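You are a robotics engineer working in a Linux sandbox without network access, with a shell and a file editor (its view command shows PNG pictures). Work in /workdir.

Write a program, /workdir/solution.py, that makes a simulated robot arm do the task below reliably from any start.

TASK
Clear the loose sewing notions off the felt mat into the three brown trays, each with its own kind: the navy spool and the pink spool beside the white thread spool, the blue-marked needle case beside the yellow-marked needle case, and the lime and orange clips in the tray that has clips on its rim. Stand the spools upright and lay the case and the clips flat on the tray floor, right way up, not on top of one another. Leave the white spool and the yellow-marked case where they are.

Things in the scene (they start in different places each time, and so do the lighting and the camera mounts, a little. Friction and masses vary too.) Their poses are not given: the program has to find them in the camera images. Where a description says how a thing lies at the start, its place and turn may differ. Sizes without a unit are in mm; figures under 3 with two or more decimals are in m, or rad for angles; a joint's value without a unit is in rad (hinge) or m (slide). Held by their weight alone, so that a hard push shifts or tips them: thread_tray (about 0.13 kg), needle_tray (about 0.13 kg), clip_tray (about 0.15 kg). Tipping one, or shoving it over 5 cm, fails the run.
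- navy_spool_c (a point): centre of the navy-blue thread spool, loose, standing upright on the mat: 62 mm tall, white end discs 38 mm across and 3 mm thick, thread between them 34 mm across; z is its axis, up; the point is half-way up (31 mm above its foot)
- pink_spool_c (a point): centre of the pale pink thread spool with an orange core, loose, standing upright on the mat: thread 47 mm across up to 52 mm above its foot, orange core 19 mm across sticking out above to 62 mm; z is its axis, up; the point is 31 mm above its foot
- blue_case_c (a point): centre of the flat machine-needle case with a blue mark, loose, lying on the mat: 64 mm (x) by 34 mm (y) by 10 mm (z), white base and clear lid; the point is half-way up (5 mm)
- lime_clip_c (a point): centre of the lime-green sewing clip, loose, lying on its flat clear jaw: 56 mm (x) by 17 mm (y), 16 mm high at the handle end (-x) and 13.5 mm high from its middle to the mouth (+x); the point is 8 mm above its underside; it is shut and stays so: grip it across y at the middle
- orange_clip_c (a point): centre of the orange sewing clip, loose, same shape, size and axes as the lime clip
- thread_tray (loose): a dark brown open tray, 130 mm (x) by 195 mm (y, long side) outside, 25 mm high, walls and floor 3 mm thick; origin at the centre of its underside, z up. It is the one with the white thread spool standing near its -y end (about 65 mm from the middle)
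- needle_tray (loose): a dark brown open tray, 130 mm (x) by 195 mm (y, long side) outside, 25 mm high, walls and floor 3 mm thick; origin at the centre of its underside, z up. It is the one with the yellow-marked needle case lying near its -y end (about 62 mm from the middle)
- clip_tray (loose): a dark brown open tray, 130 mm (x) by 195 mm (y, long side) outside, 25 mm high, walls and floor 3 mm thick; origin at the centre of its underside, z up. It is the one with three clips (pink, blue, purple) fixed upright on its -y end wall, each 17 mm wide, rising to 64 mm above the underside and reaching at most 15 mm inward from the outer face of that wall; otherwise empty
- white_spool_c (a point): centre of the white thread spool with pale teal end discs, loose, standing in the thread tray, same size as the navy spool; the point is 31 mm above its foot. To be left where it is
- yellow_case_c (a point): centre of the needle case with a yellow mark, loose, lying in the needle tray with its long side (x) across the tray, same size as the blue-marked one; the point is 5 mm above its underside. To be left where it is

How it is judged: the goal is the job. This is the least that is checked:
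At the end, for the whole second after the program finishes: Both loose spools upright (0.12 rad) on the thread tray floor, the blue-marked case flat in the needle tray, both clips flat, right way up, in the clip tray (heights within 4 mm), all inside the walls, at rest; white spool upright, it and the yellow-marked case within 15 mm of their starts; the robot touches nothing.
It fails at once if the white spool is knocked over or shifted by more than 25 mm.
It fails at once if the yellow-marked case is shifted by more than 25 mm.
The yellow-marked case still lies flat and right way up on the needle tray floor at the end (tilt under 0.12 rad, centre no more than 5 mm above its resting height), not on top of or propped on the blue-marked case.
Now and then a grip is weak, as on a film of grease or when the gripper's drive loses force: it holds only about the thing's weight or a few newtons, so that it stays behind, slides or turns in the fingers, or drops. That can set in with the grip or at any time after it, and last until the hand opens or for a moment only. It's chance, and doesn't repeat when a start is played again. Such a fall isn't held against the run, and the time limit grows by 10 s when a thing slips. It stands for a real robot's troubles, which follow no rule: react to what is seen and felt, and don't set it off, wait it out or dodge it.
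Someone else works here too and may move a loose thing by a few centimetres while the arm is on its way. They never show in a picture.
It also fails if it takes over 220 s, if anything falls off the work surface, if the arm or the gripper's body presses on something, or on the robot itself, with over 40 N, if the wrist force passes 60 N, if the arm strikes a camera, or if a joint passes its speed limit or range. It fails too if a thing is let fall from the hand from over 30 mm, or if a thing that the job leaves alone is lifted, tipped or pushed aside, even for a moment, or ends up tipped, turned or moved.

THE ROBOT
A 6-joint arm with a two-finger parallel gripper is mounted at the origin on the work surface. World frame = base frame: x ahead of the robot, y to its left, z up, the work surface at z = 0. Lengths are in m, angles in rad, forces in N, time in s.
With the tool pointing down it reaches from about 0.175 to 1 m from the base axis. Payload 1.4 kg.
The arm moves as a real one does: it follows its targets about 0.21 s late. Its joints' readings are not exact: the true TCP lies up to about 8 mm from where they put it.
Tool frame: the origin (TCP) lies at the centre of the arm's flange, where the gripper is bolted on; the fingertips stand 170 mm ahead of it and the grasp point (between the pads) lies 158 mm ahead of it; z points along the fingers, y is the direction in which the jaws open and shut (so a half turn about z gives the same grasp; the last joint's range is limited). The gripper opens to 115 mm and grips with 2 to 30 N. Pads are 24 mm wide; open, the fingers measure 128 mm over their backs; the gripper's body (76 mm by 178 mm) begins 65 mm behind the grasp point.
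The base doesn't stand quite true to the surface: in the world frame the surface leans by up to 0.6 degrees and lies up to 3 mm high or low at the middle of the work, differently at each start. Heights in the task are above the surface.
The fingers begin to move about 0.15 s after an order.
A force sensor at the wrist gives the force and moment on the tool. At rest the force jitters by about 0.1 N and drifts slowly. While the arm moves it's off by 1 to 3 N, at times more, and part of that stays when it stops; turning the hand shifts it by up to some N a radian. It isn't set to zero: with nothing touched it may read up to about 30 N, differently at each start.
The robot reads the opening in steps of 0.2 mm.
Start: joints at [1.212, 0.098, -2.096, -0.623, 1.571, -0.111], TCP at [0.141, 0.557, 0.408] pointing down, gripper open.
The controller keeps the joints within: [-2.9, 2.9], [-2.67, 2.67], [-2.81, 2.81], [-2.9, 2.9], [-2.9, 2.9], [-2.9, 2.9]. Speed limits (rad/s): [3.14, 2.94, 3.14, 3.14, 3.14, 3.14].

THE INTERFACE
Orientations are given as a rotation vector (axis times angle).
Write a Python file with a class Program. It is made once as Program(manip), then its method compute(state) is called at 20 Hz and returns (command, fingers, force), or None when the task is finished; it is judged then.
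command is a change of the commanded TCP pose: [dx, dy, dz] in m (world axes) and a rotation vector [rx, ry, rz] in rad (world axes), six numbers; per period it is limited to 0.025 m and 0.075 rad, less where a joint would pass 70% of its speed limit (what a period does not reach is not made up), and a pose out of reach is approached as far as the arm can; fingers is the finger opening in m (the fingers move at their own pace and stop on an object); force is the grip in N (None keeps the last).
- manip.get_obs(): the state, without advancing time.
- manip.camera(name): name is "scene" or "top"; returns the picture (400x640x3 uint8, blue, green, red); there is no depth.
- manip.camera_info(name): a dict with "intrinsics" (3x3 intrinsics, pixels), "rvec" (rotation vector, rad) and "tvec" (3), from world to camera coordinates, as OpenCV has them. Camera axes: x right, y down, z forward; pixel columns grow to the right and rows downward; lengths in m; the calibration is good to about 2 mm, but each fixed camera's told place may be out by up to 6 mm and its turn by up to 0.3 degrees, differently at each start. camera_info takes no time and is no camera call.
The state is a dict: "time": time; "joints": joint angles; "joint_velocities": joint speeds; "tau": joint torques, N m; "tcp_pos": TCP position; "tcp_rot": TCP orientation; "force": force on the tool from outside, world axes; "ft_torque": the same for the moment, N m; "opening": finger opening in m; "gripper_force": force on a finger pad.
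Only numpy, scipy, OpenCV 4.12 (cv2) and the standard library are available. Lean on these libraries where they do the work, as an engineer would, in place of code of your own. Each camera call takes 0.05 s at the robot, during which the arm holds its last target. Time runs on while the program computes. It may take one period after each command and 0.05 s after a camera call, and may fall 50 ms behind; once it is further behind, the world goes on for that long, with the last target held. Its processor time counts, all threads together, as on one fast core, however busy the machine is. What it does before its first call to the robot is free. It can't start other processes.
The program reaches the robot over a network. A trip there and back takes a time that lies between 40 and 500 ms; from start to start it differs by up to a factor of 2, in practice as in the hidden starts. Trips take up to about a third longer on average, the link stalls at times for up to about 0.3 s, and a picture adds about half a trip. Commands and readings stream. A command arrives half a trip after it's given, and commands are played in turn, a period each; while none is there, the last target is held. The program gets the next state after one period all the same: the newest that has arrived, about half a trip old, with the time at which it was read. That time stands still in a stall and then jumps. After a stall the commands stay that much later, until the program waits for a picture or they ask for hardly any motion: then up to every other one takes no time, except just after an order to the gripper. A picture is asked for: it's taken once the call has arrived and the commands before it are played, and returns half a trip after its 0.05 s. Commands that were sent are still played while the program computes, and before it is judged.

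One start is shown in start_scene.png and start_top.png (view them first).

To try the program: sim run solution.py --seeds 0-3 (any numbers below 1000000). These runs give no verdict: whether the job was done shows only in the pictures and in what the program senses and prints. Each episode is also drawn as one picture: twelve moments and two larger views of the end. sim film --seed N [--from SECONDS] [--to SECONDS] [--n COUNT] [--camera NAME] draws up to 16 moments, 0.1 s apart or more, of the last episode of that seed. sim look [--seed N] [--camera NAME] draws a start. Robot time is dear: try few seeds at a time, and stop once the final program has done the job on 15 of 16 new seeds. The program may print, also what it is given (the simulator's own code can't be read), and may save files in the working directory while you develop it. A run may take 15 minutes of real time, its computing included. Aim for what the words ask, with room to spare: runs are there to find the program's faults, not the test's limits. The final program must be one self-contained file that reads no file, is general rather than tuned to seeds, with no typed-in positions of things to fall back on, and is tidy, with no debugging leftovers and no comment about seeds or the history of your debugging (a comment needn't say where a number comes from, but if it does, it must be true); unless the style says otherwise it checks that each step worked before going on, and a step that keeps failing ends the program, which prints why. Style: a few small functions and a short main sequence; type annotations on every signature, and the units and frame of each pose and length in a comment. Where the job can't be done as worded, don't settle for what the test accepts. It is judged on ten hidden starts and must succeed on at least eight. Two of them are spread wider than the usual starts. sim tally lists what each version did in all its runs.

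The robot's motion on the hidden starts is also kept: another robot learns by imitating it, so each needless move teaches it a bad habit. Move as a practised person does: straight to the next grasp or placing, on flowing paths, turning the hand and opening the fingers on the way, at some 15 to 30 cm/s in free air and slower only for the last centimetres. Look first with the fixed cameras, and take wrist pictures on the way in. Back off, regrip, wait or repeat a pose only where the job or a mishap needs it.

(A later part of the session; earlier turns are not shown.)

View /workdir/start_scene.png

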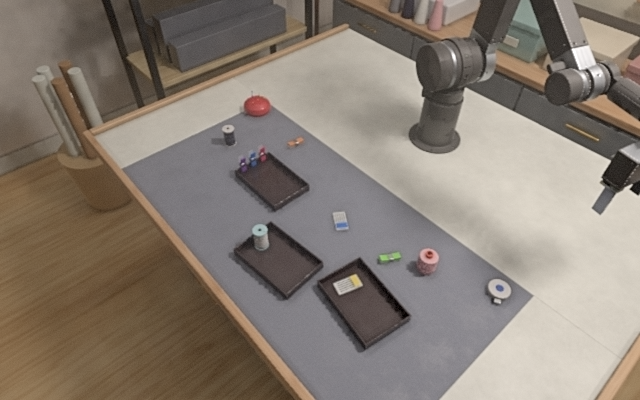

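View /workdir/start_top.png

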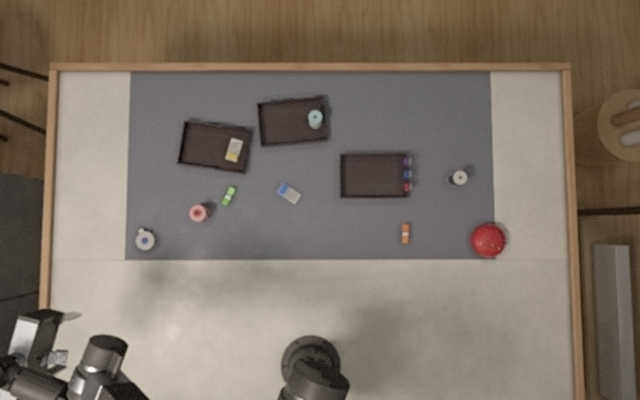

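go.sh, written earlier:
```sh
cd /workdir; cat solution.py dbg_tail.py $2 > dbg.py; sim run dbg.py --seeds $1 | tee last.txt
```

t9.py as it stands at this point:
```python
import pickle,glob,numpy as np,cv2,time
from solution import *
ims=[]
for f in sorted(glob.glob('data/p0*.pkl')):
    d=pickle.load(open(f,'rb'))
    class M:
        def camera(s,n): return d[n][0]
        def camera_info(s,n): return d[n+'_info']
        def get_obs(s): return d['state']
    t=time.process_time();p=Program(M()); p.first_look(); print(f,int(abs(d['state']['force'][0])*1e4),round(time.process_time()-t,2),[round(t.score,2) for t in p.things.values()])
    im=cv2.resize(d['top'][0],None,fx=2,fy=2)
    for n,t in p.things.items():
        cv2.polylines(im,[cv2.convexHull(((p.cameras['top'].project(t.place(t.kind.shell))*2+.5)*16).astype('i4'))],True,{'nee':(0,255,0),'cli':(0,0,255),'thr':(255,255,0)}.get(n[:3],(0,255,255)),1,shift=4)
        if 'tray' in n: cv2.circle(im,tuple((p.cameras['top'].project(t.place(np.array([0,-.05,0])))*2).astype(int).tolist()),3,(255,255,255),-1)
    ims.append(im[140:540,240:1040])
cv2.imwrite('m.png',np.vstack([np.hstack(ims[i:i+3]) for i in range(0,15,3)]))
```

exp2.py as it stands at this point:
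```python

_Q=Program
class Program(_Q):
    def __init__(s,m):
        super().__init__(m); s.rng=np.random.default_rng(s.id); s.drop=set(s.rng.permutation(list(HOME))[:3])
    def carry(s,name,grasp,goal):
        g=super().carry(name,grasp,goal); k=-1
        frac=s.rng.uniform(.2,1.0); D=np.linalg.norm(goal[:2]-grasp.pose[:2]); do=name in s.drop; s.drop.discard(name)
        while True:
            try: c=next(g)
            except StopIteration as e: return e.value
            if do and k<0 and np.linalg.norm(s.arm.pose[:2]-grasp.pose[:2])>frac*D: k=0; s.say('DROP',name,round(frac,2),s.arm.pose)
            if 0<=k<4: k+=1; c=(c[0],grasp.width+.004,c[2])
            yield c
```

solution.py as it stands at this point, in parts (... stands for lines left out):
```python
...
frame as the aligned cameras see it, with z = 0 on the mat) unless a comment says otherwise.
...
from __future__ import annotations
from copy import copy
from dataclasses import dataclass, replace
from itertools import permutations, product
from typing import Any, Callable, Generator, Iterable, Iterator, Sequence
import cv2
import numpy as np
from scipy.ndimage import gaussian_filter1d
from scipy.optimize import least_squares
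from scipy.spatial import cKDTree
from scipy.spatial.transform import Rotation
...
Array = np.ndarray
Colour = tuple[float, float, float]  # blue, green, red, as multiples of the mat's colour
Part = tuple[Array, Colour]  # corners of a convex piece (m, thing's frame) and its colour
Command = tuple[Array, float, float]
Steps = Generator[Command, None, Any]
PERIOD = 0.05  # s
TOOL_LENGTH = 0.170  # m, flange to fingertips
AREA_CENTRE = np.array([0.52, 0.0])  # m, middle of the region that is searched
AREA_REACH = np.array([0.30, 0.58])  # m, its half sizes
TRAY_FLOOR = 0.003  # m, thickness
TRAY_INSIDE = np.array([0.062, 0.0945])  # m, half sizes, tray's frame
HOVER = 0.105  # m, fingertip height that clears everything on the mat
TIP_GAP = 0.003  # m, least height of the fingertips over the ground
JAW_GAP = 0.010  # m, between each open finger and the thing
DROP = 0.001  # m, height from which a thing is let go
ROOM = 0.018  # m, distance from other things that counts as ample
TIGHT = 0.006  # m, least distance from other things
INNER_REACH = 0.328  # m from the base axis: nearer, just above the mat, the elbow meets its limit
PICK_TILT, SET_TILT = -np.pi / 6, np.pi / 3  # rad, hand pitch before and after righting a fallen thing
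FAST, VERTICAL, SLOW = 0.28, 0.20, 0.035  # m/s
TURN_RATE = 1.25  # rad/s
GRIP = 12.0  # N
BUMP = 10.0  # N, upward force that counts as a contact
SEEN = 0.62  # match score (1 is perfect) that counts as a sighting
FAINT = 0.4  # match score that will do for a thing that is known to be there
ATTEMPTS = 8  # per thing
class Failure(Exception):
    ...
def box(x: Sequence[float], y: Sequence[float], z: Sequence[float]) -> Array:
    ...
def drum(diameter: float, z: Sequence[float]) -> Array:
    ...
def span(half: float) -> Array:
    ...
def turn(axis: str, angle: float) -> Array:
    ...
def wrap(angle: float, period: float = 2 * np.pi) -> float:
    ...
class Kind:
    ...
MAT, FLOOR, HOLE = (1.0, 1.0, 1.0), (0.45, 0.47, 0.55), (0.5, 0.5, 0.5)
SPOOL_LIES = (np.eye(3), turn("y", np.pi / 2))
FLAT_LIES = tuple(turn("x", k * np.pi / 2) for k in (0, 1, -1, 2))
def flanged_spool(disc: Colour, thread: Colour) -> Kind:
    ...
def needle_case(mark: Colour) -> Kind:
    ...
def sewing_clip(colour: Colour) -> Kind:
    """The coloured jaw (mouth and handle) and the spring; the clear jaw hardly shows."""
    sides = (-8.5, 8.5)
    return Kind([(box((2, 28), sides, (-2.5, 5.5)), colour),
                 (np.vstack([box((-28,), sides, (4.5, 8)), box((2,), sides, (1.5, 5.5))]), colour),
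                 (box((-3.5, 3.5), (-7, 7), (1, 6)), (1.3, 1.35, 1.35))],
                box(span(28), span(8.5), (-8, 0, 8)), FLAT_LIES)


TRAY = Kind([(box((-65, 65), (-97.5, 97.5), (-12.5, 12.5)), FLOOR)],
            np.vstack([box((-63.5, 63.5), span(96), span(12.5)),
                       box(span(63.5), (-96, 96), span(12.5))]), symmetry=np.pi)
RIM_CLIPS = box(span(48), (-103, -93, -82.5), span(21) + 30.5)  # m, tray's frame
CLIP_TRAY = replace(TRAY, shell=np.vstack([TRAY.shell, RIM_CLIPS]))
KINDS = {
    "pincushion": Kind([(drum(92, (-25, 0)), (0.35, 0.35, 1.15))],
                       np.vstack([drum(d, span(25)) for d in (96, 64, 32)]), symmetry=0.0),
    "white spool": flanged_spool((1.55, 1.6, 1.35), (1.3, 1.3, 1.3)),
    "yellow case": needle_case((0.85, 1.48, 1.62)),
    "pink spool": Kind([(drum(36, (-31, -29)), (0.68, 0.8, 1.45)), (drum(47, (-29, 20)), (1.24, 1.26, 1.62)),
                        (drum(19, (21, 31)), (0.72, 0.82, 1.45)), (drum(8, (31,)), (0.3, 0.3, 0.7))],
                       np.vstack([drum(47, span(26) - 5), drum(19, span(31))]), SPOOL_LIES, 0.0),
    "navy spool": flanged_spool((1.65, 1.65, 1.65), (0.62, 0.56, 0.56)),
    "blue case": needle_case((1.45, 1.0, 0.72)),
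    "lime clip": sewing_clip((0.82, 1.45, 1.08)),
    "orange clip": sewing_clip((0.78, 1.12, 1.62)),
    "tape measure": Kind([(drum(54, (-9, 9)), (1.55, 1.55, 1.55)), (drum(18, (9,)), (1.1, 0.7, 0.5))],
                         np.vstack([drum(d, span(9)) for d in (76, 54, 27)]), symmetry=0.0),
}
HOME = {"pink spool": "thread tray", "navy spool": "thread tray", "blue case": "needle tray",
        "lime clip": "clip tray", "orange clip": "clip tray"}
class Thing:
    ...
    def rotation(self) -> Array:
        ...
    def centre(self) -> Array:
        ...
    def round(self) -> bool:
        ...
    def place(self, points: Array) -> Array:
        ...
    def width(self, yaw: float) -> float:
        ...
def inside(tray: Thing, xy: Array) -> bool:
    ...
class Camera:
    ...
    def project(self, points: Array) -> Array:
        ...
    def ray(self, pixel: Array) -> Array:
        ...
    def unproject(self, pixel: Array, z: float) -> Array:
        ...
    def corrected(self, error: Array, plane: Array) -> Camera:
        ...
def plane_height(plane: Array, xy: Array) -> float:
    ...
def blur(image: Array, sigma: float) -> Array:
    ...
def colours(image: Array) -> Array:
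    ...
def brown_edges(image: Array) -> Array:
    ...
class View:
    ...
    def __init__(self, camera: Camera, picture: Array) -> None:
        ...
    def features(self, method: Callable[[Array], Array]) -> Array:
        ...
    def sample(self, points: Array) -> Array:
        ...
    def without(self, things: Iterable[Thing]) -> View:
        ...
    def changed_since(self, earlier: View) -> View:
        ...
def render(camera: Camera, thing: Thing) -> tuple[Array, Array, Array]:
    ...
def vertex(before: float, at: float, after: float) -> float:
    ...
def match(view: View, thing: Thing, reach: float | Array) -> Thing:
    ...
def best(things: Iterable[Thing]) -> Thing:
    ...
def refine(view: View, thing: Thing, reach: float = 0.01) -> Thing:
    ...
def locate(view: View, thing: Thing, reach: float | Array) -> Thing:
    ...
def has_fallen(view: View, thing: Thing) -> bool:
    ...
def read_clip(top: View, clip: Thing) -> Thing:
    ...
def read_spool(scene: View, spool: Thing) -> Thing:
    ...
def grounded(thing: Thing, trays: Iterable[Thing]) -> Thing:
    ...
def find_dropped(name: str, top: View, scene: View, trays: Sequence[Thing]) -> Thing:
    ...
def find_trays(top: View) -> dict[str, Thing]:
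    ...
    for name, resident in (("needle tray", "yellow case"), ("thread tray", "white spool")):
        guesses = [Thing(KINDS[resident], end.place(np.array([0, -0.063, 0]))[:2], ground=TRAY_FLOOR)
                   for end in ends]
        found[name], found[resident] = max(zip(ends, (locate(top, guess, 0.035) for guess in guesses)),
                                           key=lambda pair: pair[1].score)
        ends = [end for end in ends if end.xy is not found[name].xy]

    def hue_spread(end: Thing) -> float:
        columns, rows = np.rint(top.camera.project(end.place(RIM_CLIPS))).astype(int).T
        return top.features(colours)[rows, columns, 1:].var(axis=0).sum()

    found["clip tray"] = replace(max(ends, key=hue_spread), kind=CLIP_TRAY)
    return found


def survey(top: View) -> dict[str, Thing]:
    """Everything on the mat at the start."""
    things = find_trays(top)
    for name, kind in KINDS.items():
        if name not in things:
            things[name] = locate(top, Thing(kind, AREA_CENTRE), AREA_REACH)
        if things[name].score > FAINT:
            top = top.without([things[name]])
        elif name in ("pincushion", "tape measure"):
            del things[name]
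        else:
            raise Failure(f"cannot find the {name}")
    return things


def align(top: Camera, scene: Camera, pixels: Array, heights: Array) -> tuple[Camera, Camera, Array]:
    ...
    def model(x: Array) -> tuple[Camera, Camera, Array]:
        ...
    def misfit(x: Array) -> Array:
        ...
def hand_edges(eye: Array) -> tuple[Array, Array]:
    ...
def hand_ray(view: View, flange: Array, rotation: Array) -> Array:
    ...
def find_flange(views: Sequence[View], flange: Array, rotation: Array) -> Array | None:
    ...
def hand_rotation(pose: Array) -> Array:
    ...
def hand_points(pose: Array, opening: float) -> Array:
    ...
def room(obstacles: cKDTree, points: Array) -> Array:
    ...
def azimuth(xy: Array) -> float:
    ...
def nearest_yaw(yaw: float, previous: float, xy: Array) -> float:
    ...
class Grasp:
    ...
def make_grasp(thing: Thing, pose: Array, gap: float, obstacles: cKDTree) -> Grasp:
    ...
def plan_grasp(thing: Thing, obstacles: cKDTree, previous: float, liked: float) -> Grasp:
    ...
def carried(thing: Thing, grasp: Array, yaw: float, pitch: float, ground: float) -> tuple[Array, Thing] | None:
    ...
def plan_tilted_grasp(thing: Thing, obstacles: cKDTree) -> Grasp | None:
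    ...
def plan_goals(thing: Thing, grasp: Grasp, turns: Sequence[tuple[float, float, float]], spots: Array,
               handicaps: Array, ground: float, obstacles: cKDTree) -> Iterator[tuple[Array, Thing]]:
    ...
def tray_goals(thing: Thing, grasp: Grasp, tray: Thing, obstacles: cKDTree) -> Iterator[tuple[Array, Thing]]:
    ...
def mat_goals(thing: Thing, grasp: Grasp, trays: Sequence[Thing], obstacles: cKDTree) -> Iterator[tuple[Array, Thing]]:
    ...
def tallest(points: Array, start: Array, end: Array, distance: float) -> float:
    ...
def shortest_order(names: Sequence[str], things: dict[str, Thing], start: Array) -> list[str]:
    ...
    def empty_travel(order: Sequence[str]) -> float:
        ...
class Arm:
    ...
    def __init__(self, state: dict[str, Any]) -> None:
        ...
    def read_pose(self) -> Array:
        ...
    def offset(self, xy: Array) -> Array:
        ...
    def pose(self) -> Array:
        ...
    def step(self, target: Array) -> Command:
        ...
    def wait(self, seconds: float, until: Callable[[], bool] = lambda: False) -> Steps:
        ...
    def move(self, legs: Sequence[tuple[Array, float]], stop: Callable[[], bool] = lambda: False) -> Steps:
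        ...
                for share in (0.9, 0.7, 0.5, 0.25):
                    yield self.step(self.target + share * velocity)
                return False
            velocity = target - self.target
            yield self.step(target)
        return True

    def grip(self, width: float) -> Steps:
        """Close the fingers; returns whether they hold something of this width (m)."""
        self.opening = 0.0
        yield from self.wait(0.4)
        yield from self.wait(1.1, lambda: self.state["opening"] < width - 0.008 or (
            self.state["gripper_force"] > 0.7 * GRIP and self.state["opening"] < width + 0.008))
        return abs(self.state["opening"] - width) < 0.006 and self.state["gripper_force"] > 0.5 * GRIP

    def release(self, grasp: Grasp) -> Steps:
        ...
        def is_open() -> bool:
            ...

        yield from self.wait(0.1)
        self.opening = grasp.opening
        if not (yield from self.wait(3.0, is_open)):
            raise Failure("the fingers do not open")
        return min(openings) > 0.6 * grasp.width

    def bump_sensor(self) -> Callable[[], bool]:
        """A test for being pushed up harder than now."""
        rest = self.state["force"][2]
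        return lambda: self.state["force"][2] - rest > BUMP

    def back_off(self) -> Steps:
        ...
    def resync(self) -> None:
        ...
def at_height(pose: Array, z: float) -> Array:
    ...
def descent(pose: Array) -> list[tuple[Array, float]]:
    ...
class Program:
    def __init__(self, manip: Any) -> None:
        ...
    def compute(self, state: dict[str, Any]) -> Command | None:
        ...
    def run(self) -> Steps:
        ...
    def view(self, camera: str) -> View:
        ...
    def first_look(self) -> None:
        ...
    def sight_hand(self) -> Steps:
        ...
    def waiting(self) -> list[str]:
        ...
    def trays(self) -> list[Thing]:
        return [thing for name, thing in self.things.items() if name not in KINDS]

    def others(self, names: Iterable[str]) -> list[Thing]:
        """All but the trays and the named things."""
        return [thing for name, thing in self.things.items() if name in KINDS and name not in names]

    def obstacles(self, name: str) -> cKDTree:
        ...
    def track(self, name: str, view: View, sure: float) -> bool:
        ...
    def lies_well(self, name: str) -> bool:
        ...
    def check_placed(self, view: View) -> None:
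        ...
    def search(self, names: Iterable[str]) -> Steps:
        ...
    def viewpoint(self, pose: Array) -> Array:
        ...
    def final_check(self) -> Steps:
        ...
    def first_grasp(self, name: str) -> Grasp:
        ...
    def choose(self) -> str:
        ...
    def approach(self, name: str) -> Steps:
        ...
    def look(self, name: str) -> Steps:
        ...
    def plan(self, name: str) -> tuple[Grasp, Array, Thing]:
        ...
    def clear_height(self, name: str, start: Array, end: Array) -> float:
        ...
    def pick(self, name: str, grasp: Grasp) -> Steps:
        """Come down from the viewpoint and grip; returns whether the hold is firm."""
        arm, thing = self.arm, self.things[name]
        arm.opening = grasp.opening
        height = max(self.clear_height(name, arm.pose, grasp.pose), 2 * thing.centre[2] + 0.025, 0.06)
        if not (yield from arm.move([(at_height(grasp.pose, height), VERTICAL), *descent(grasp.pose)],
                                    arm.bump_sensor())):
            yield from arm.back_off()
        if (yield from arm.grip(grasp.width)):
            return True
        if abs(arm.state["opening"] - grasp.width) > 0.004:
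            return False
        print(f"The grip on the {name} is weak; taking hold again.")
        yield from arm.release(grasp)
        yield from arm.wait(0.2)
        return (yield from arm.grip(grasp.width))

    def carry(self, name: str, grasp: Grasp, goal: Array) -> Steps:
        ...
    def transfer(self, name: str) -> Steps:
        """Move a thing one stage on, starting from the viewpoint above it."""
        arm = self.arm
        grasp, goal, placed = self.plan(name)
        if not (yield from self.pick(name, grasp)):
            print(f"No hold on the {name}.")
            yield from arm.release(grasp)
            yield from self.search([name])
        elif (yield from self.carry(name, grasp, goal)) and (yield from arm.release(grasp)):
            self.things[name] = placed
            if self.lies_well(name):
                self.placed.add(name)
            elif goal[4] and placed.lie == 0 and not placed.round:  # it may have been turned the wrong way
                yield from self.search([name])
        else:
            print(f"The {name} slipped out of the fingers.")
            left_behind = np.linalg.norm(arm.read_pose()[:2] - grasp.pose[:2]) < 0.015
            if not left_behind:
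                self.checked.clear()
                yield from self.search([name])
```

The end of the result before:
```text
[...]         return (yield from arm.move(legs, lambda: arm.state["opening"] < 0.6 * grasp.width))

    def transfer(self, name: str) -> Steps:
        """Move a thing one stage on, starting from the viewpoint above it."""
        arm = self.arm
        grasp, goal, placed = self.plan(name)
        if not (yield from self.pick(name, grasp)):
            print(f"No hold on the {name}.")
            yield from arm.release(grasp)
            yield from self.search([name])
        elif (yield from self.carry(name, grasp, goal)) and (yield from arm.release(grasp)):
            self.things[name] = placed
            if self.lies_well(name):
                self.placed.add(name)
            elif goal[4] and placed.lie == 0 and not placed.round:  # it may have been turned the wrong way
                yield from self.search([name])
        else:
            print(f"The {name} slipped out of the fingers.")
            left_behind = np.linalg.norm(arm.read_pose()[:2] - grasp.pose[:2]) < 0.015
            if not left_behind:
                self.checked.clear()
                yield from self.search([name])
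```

```bash
cd /workdir; python3 - <<'E'
s=open('solution.py').read()
def rep(a,b):
    global s
    assert s.count(a)==1,(s.count(a),a); s=s.replace(a,b)
def between(a,b,new):
    global s
    i=s.index(a); j=s.index(b,i) if b else len(s); s=s[:i]+new+s[j:]
between("RIM_CLIPS = box","KINDS = {","RIM_CLIPS = Kind([], box(span(48), (-10.5, 0, 10.5), span(21)))\n")
between("    def hue_spread(end","def survey(",'''    def hue_spread(rim: Thing) -> float:
        seen = top.sample(rim.place(RIM_CLIPS.shell)[None])[0]
        return float((seen - seen.mean(axis=1, keepdims=True)).var(axis=0).sum())

    rims = [Thing(RIM_CLIPS, end.place(np.array([0, -0.093, 0]))[:2], end.yaw, ground=0.022) for end in ends]
    found["clip tray"], found["rim clips"] = max(zip(ends, rims), key=lambda pair: hue_spread(pair[1]))
    return found


''')
rep("    things = find_trays(top)\n","    things = find_trays(top)\n    top = top.without([things[\"rim clips\"]])\n")
rep("for name, thing in self.things.items() if name not in KINDS]","for thing in self.things.values() if thing.kind is TRAY]")
rep("if name in KINDS and name not in names]","if thing.kind is not TRAY and name not in names]")
rep("span(8.5), (-8, 0, 8))","span(8.5), (-8, 0, 6))")
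between("    def grip(self","    def bump_sensor",'''    def closed_on(self, grasp: Grasp) -> bool:
        """Whether the fingers stand as far apart as the thing is wide."""
        return 0.86 * grasp.width < self.state["opening"] < grasp.width + 0.005

    def grip(self, grasp: Grasp) -> Steps:
        """Close the fingers; returns whether they hold the thing firmly."""
        def firm() -> bool:
            return self.closed_on(grasp) and self.state["gripper_force"] > 0.7 * GRIP

        self.opening = 0.0
        yield from self.wait(2.5, lambda: self.state["opening"] < grasp.width + 0.005)
        return (yield from self.wait(0.6, firm))

    def release(self, grasp: Grasp) -> Steps:
        """Open the fingers once the arm has caught up; returns whether the thing was between them till then."""
        width, openings = max(grasp.width, self.state["opening"]), []

        def is_open() -> bool:
            openings.append(self.state["opening"])
            return openings[-1] > width + 0.002

        yield from self.wait(0.1)
        self.opening = width + grasp.opening - grasp.width
        if not (yield from self.wait(3.0, is_open)):
            raise Failure("the fingers do not open")
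        return min(openings) > 0.6 * grasp.width

''')
s=s.replace("arm.grip(grasp.width)","arm.grip(grasp)")
rep('''        if abs(arm.state["opening"] - grasp.width) > 0.004:''','''        if not arm.closed_on(grasp):''')
rep("        yield from arm.release(grasp)\n        yield from arm.wait(0.2)\n","        yield from arm.release(grasp)\n        yield from arm.wait(0.5, lambda: arm.state[\"opening\"] > grasp.width + 0.008)\n")
rep("grasp.pose[:2]) < 0.015","grasp.pose[:2]) < 0.04")
open('solution.py','w').write(s)
E
cat > t17.py <<'E'
import pickle,glob
from solution import *
np.set_printoptions(precision=1,suppress=True,linewidth=200)
for f in sorted(glob.glob('data/p0*.pkl')):
    d=pickle.load(open(f,'rb'))
    class M:
        def camera(s,n): return d[n][0]
        def camera_info(s,n): return d[n+'_info']
        def get_obs(s): return d['state']
    p=Program(M()); p.first_look(); v=View(p.cameras['scene'],d['scene'][1]); o=[]
    for n in HOME:
        a=p.things[n]; k=p.track(n,v,SEEN); o.append(f'{k:d} {p.things[n].score:.2f} {1000*np.linalg.norm(p.things[n].xy-a.xy):.1f}')
    print(f[-7:-4],[round(wrap(t.yaw),2) for t in p.trays()],o)
E
python3 t17.py
```

```text
000 [np.float64(0.06), np.float64(-0.14), np.float64(-0.15)] ['1 0.86 0.7', '1 0.92 0.8', '1 0.91 0.1', '1 0.73 1.5', '1 0.82 0.8']
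001 [np.float64(-0.03), np.float64(0.13), np.float64(0.02)] ['1 0.86 1.7', '1 0.90 0.4', '1 0.74 2.7', '1 0.75 0.6', '1 0.89 1.8']
002 [np.float64(-0.14), np.float64(-0.07), np.float64(-0.08)] ['1 0.89 0.5', '1 0.93 1.9', '1 0.92 0.9', '1 0.82 2.5', '1 0.78 0.1']
003 [np.float64(-0.14), np.float64(-0.13), np.float64(-0.11)] ['1 0.82 0.6', '1 0.91 1.0', '1 0.90 0.1', '1 0.86 2.3', '1 0.84 0.6']
004 [np.float64(-0.1), np.float64(-0.14), np.float64(-0.0)] ['1 0.86 0.8', '1 0.92 0.3', '1 0.81 2.1', '1 0.67 1.0', '1 0.77 1.5']
005 [np.float64(-0.1), np.float64(0.02), np.float64(0.01)] ['1 0.93 0.8', '1 0.96 1.4', '1 0.93 0.5', '1 0.91 1.4', '1 0.84 1.1']
006 [np.float64(-0.04), np.float64(0.08), np.float64(-0.07)] ['1 0.93 0.5', '1 0.77 2.6', '1 0.93 0.0', '1 0.80 0.0', '1 0.64 3.3']
007 [np.float64(-0.05), np.float64(-0.04), np.float64(0.11)] ['1 0.91 0.3', '1 0.93 0.9', '1 0.91 0.3', '1 0.74 0.6', '1 0.80 1.8']
008 [np.float64(0.12), np.float64(0.08), np.float64(-0.12)] ['1 0.90 0.4', '1 0.91 0.2', '1 0.89 1.2', '1 0.77 1.8', '1 0.84 0.9']
009 [np.float64(0.1), np.float64(-0.08), np.float64(-0.06)] ['1 0.90 0.9', '1 0.87 2.0', '1 0.94 0.2', '1 0.81 0.8', '1 0.91 1.8']
010 [np.float64(-0.1), np.float64(-0.14), np.float64(0.01)] ['1 0.79 3.1', '1 0.87 1.5', '1 0.74 1.3', '1 0.63 0.9', '1 0.89 0.6']
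011 [np.float64(-0.12), np.float64(-0.1), np.float64(0.02)] ['1 0.89 0.4', '1 0.93 0.3', '1 0.88 0.9', '1 0.78 0.9', '1 0.89 0.8']
012 [np.float64(0.1), np.float64(-0.11), np.float64(-0.04)] ['1 0.90 1.1', '1 0.90 0.6', '1 0.86 0.7', '1 0.80 0.9', '1 0.89 1.0']
013 [np.float64(-0.15), np.float64(-0.07), np.float64(0.09)] ['1 0.89 0.9', '1 0.95 0.4', '1 0.90 1.5', '1 0.90 0.9', '1 0.91 1.6']
014 [np.float64(0.07), np.float64(0.1), np.float64(-0.12)] ['1 0.89 1.1', '1 0.91 0.2', '1 0.90 0.3', '1 0.71 3.8', '1 0.84 1.9']
015 [np.float64(-0.05), np.float64(-0.13), np.float64(0.12)] ['1 0.90 0.6', '1 0.89 0.9', '1 0.91 0.4', '1 0.86 1.9', '1 0.84 1.5']
```

```bash
cd /workdir; sed -i 's/uniform(.2,1.0)/uniform(.2,.95)/' exp2.py; bash go.sh 21-24 exp2.py; grep -vE 'other|check.*True|track.*True|pick True|first' last.log
```

```text
seed 21: ran (97.19 s, 4.34 s of it while the program computed)
  peaks (forces smoothed over 0.04 s; joint_speed as a share of its limit): {'wrist_N': 31.54, 'joint_speed': 0.54}
  printed:
    id 68851
    The orange clip slipped out of the fingers.
    The navy spool slipped out of the fingers.
    The lime clip slipped out of the fingers.
    All five things are in their trays.
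seed 22: ran (146.72 s, 8.06 s of it while the program computed)
  peaks (forces smoothed over 0.04 s; joint_speed as a share of its limit): {'wrist_N': 7.11, 'joint_speed': 0.57}
  printed:
    id 46213
    The orange clip slipped out of the fingers.
    The blue case slipped out of the fingers.
    The navy spool slipped out of the fingers.
    The pink spool slipped out of the fingers.
    All five things are in their trays.
seed 23: ran (98.71 s, 6.3 s of it while the program computed)
  peaks (forces smoothed over 0.04 s; joint_speed as a share of its limit): {'wrist_N': 6.83, 'joint_speed': 0.47}; upsets: ['navy_spool was moved 27 mm at 4.4 s']
  printed:
    id 145660
    The blue case slipped out of the fingers.
    The lime clip slipped out of the fingers.
    The navy spool slipped out of the fingers.
    All five things are in their trays.
seed 24: ran (86.12 s, 4.34 s of it while the program computed)
  peaks (forces smoothed over 0.04 s; joint_speed as a share of its limit): {'wrist_N': 6.57, 'joint_speed': 0.52}; upsets: ['navy_spool was moved 35 mm at 9.7 s']
  printed:
    id 20944
    The orange clip slipped out of the fingers.
    The navy spool slipped out of the fingers.
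    The lime clip slipped out of the fingers.
    All five things are in their trays.
seed 21 drawn, picture: /workdir/pics/film_47_21.png
seed 22 drawn, picture: /workdir/pics/film_47_22.png
seed 23 drawn, picture: /workdir/pics/film_47_23.png
seed 24 drawn, picture: /workdir/pics/film_47_24.png
4 run
== 68851
5.6 hand [-0.2  2.8 -4.4] [0.5 0.4 0.9]
5.6 plan orange clip [ 0.397  0.403  0.003 -0.166  0.   ] room 18 -> [ 0.7   -0.145  0.007  0.06   0.   ] tray [ -0. -40.] lie 0
10.3 DROP orange clip 0.92 [ 0.6823 -0.1132  0.0883  0.0466  0.    ]
11.3   carry False
11.3 SEARCH ['orange clip']
15.2   found orange clip [ 0.6743 -0.1455] lie 1 yaw 0.03 0.003 0.83 False
19.2 hand [-1.3  1.1 -7.3] [0.5 0.4 0.9]
19.2 plan orange clip [ 0.674 -0.146  0.006  0.028  0.   ] room 18 -> [ 0.578 -0.117  0.004 -1.6    0.   ] tray [-120.   -5.] lie 1
24.1   carry True
27.5 plan orange clip [ 0.579 -0.117  0.008 -0.029 -0.524] room 18 -> [ 0.529 -0.026  0.013 -0.05   1.047] tray [-163.   89.] lie 0
32.9   carry True
33.6 SEARCH ['orange clip']
37.1   found orange clip [ 0.5269 -0.0226] lie 0 yaw 4.63 0.0 0.89 False
40.0 plan orange clip [ 0.528 -0.024  0.003  1.485  0.   ] room 18 -> [ 0.7   -0.145  0.007  0.06   0.   ] tray [ -0. -40.] lie 0
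44.6   carry True
47.9 plan blue case [ 0.431 -0.27   0.003  0.443  0.   ] room 18 -> [ 0.599 -0.328  0.007 -0.121  0.   ] tray [-0. 15.] lie 0
52.1   carry True
55.2 plan navy spool [ 0.472 -0.177  0.016  1.117  0.   ] room 18 -> [0.522 0.134 0.02  1.444 0.   ] tray [0. 0.] lie 0
58.3 DROP navy spool 0.54 [ 0.4995 -0.0064  0.1028  1.2959  0.    ]
59.3   carry False
59.3 SEARCH ['navy spool']
62.3   found navy spool [0.5015 0.0054] lie 0 yaw 0.0 0.0 0.87 False
65.5 plan navy spool [0.499 0.004 0.016 1.273 0.   ] room 18 -> [0.522 0.134 0.02  1.444 0.   ] tray [0. 0.] lie 0
69.5   carry True
72.0 plan pink spool [0.402 0.135 0.016 0.813 0.   ] room 18 -> [0.53  0.194 0.02  1.444 0.   ] tray [-0. 60.] lie 0
76.0   carry True
79.2 plan lime clip [ 0.475 -0.091  0.003  1.407  0.   ] room 18 -> [ 0.697 -0.09   0.007  0.06   0.   ] tray [ 0. 15.] lie 0
82.0 DROP lime clip 0.35 [ 0.5605 -0.091   0.0499  0.8885  0.    ]
83.0   carry False
83.0 SEARCH ['lime clip']
86.7   found lime clip [ 0.5624 -0.0906] lie 0 yaw 0.86 0.0 0.91 False
89.6 plan lime clip [ 0.563 -0.091  0.003  0.859  0.   ] room 18 -> [ 0.697 -0.09   0.007  0.06   0.   ] tray [ 0. 15.] lie 0
93.5   carry True
95.7 end
== 46213
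6.1 hand [-5.9  1.4 -4.7] [0.5 0.6 0.9]
6.1 plan lime clip [0.445 0.279 0.003 0.402 0.   ] room 18 -> [ 0.673 -0.045  0.007 -0.132  0.   ] tray [ -0. -40.] lie 0
11.1   carry True
15.1 hand [-5.2  1.9 -5.2] [0.4 0.1 0.9]
15.1 plan orange clip [ 0.47  -0.181  0.003 -1.043  0.   ] room 18 -> [ 0.68   0.01   0.007 -0.132  0.   ] tray [-0. 15.] lie 0
18.7 DROP orange clip 0.85 [ 0.6574 -0.0107  0.0864 -0.2297  0.    ]
19.7   carry False
19.7 SEARCH ['orange clip']
23.8   found orange clip [0.6694 0.0614] lie 3 yaw 2.97 0.003 0.96 False
28.0 hand [-6.   1.3 -6.8] [0.5 0.4 0.9]
28.0 plan orange clip [ 0.669  0.061  0.006 -0.175  0.   ] room 13 -> [0.557 0.056 0.004 0.1   0.   ] tray [-128.   45.] lie 3
31.6   carry True
35.1 plan orange clip [ 0.557  0.057  0.008 -1.471 -0.524] room 18 -> [0.528 0.055 0.013 1.3   1.047] tray [-157.   38.] lie 1
40.7   carry True
45.0 plan orange clip [ 0.527  0.053  0.008  1.3   -0.524] room 18 -> [0.527 0.052 0.013 1.3   1.047] tray [-157.   38.] lie 0
50.5   carry True
51.2 SEARCH ['orange clip']
54.7   found orange clip [0.5231 0.0482] lie 0 yaw 2.87 0.0 0.85 False
57.7 plan orange clip [ 0.524  0.05   0.003 -0.271  0.   ] room 18 -> [ 0.68   0.01   0.007 -0.132  0.   ] tray [-0. 15.] lie 0
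61.4   carry True
64.3 plan blue case [ 0.514 -0.054  0.003  0.09   0.   ] room 18 -> [ 0.614 -0.286  0.007  0.099  0.   ] tray [0. 5.] lie 0
67.2 DROP blue case 0.6 [ 0.5763 -0.1989  0.05    0.0955  0.    ]
68.3   carry False
68.3 SEARCH ['blue case']
72.1   found blue case [ 0.5744 -0.1626] lie 3 yaw 0.15 0.0 0.8 False
76.7 plan blue case [ 0.574 -0.163  0.003  0.146  0.   ] room 9 -> [ 0.543 -0.139  0.004  0.45   0.   ] tray [-56. 159.] lie 3
80.0   carry True
83.5 plan blue case [ 0.542 -0.137  0.008 -1.121 -0.524] room 18 -> [ 0.516 -0.133  0.02  -0.85   1.047] tray [-84. 169.] lie 2
88.9   carry True
93.1 plan blue case [ 0.517 -0.135  0.008 -0.85  -0.524] room 18 -> [ 0.518 -0.097  0.013 -1.4    1.047] tray [-76. 194.] lie 0
98.7   carry True
99.3 SEARCH ['blue case']
102.8   found blue case [ 0.5167 -0.101 ] lie 0 yaw 0.17 0.0 0.92 False
107.1 plan blue case [ 0.517 -0.101  0.003  0.17   0.   ] room 18 -> [ 0.614 -0.286  0.007  0.099  0.   ] tray [0. 5.] lie 0
111.0   carry True
114.2 plan navy spool [ 0.348 -0.354  0.016  1.136  0.   ] room 18 -> [0.62  0.249 0.02  1.612 0.   ] tray [ -0. -10.] lie 0
118.3 DROP navy spool 0.65 [0.5282 0.0451 0.1027 1.4511 0.    ]
119.4   carry False
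119.4 SEARCH ['navy spool']
122.5   found navy spool [0.5331 0.0562] lie 0 yaw 0.0 0.0 0.83 False
126.0 plan navy spool [0.534 0.057 0.016 1.016 0.   ] room 18 -> [0.62  0.254 0.02  1.612 0.   ] tray [-0. -5.] lie 0
130.3   carry True
133.5 plan pink spool [0.417 0.108 0.016 0.873 0.   ] room 18 -> [0.617 0.313 0.02  1.612 0.   ] tray [-0. 55.] lie 0
136.7   carry False
138.3 plan pink spool [0.414 0.11  0.016 0.873 0.   ] room 18 -> [0.617 0.313 0.02  1.612 0.   ] tray [-0. 55.] lie 0
142.8   carry True
145.2 end
== 145660
5.7 hand [-4.4  0.2 -8. ] [-0.   0.2  0.5]
5.7 plan blue case [0.454 0.201 0.003 1.572 0.   ] room 18 -> [ 0.697  0.02   0.007 -0.105  0.   ] tray [ 0. 10.] lie 0
9.4 DROP blue case 0.68 [0.6223 0.0757 0.0869 0.4098 0.    ]
10.5   carry False
10.5 SEARCH ['blue case']
14.3   found blue case [0.5985 0.0638] lie 0 yaw 0.37 0.0 0.79 False
18.7 plan lime clip [ 0.423 -0.043  0.003 -0.481  0.   ] room 18 -> [ 0.621  0.244  0.007 -0.048  0.   ] tray [  0. -40.] lie 0
22.0 DROP lime clip 0.63 [ 0.5531  0.1456  0.0889 -0.1967  0.    ]
23.0   carry False
23.0 SEARCH ['lime clip']
26.1   found lime clip [0.5608 0.1588] lie 0 yaw 2.94 0.0 0.88 False
28.9 track lime clip False 0.88 [0. 0.] 0.0
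28.9 plan lime clip [ 0.561  0.159  0.003 -0.2    0.   ] room 9 -> [ 0.621  0.239  0.007 -0.048  0.   ] tray [ -0. -45.] lie 0
32.7   carry True
35.5 plan navy spool [ 0.553  0.087  0.016 -1.083  0.   ] room 14 -> [ 0.518 -0.351  0.02  -1.687  0.   ] tray [ -0. -10.] lie 0
39.3 DROP navy spool 0.76 [ 0.5262 -0.2522  0.1029 -1.5505  0.    ]
40.3   carry False
40.3 SEARCH ['navy spool']
43.0   found navy spool [ 0.5351 -0.3094] lie 1 yaw 4.69 0.003 0.73 False
46.5 hand [-5.5 -0.6 -9.4] [-0.1 -0.3  0.5]
46.5 plan navy spool [ 0.535 -0.309  0.006 -1.595  0.   ] room 18 -> [ 0.592 -0.183  0.004 -1.7    0.   ] tray [ 54. 165.] lie 1
50.0   carry True
54.6 track navy spool False 0.0 [0. 0.] 0.0
54.6 SEARCH ['navy spool']
57.5   found navy spool [ 0.5745 -0.1797] lie 1 yaw 4.42 0.0 0.69 False
60.4 track navy spool False 0.69 [0. 0.] 0.0
60.4 plan navy spool [ 0.576 -0.175  0.01   1.283 -0.524] room 18 -> [ 0.587 -0.19   0.027  0.9    1.047] tray [ 54. 165.] lie 0
65.8   carry True
69.1 plan navy spool [ 0.588 -0.183  0.016  1.242  0.   ] room 18 -> [ 0.518 -0.351  0.02   1.455  0.   ] tray [ -0. -10.] lie 0
73.2   carry True
76.5 plan blue case [0.598 0.064 0.003 0.369 0.   ] room 15 -> [ 0.697  0.02   0.007 -0.105  0.   ] tray [ 0. 10.] lie 0
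80.0   carry True
83.5 plan pink spool [ 0.365 -0.246  0.016  1.095  0.   ] room 18 -> [ 0.526 -0.287  0.02   1.455  0.   ] tray [-0. 55.] lie 0
87.5   carry True
90.0 plan orange clip [ 0.49  -0.177  0.003  0.697  0.   ] room 18 -> [ 0.623  0.289  0.007 -0.048  0.   ] tray [0. 5.] lie 0
95.2   carry True
97.3 end
== 20944
5.8 hand [-5.4  4.4 -9.7] [ 0.2 -0.1  0.5]
5.8 plan orange clip [ 0.515  0.372  0.003 -0.153  0.   ] room 18 -> [ 0.679  0.121  0.007 -0.024  0.   ] tray [ -0. -40.] lie 0
9.2 DROP orange clip 0.75 [ 0.6405  0.1794  0.089  -0.054   0.    ]
10.1   carry False
10.1 SEARCH ['orange clip']
13.7   found orange clip [0.6601 0.1664] lie 0 yaw -0.04 0.003 0.94 True
16.3 plan blue case [0.405 0.214 0.003 1.498 0.   ] room 18 -> [ 0.674 -0.074  0.007 -0.123  0.   ] tray [0. 5.] lie 0
21.1   carry True
24.9 hand [-2.4  3.8 -7.3] [0.2 0.1 0.5]
24.9 plan navy spool [ 0.46  -0.049  0.016  1.039  0.   ] room 18 -> [ 0.555 -0.304  0.02   1.575  0.   ] tray [0. 0.] lie 0
27.9 DROP navy spool 0.28 [ 0.4906 -0.1318  0.1031  1.2127  0.    ]
29.0   carry False
29.0 SEARCH ['navy spool']
31.7   found navy spool [ 0.6173 -0.1614] lie 1 yaw -0.11 0.003 0.59 False
34.1 plan lime clip [ 0.392 -0.215  0.003  0.46   0.   ] room 18 -> [ 0.679  0.116  0.007 -0.024  0.   ] tray [  0. -45.] lie 0
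37.6 DROP lime clip 0.55 [ 0.5518 -0.0311  0.0893  0.1911  0.    ]
38.6   carry False
38.6 SEARCH ['lime clip']
41.9   found lime clip [ 0.5556 -0.0228] lie 0 yaw 3.33 0.0 0.8 False
45.0 plan lime clip [ 0.555 -0.022  0.003  0.189  0.   ] room 18 -> [ 0.679  0.116  0.007 -0.024  0.   ] tray [  0. -45.] lie 0
49.2   carry True
52.5 plan pink spool [ 0.548 -0.098  0.016  1.138  0.   ] room 18 -> [ 0.555 -0.299  0.02   1.575  0.   ] tray [-0.  5.] lie 0
56.8   carry True
60.1   check pink spool scene False 0.0 [0. 0.]
60.5 plan navy spool [ 0.557 -0.151  0.003 -0.32   0.   ] room 18 -> [ 0.543 -0.139  0.004 -1.65   0.   ] tray [-12. 165.] lie 1
64.9   carry True
69.5 plan navy spool [ 0.543 -0.133  0.01   1.492 -0.524] room 18 -> [ 0.538 -0.146  0.027  0.95   1.047] tray [-12. 165.] lie 0
74.8   carry True
78.2 plan navy spool [ 0.537 -0.139  0.016  1.158  0.   ] room 18 -> [ 0.57  -0.244  0.02   1.575  0.   ] tray [15. 60.] lie 0
82.1   carry True
84.2   check navy spool scene False 0.0 [0. 0.]
84.6 end
```

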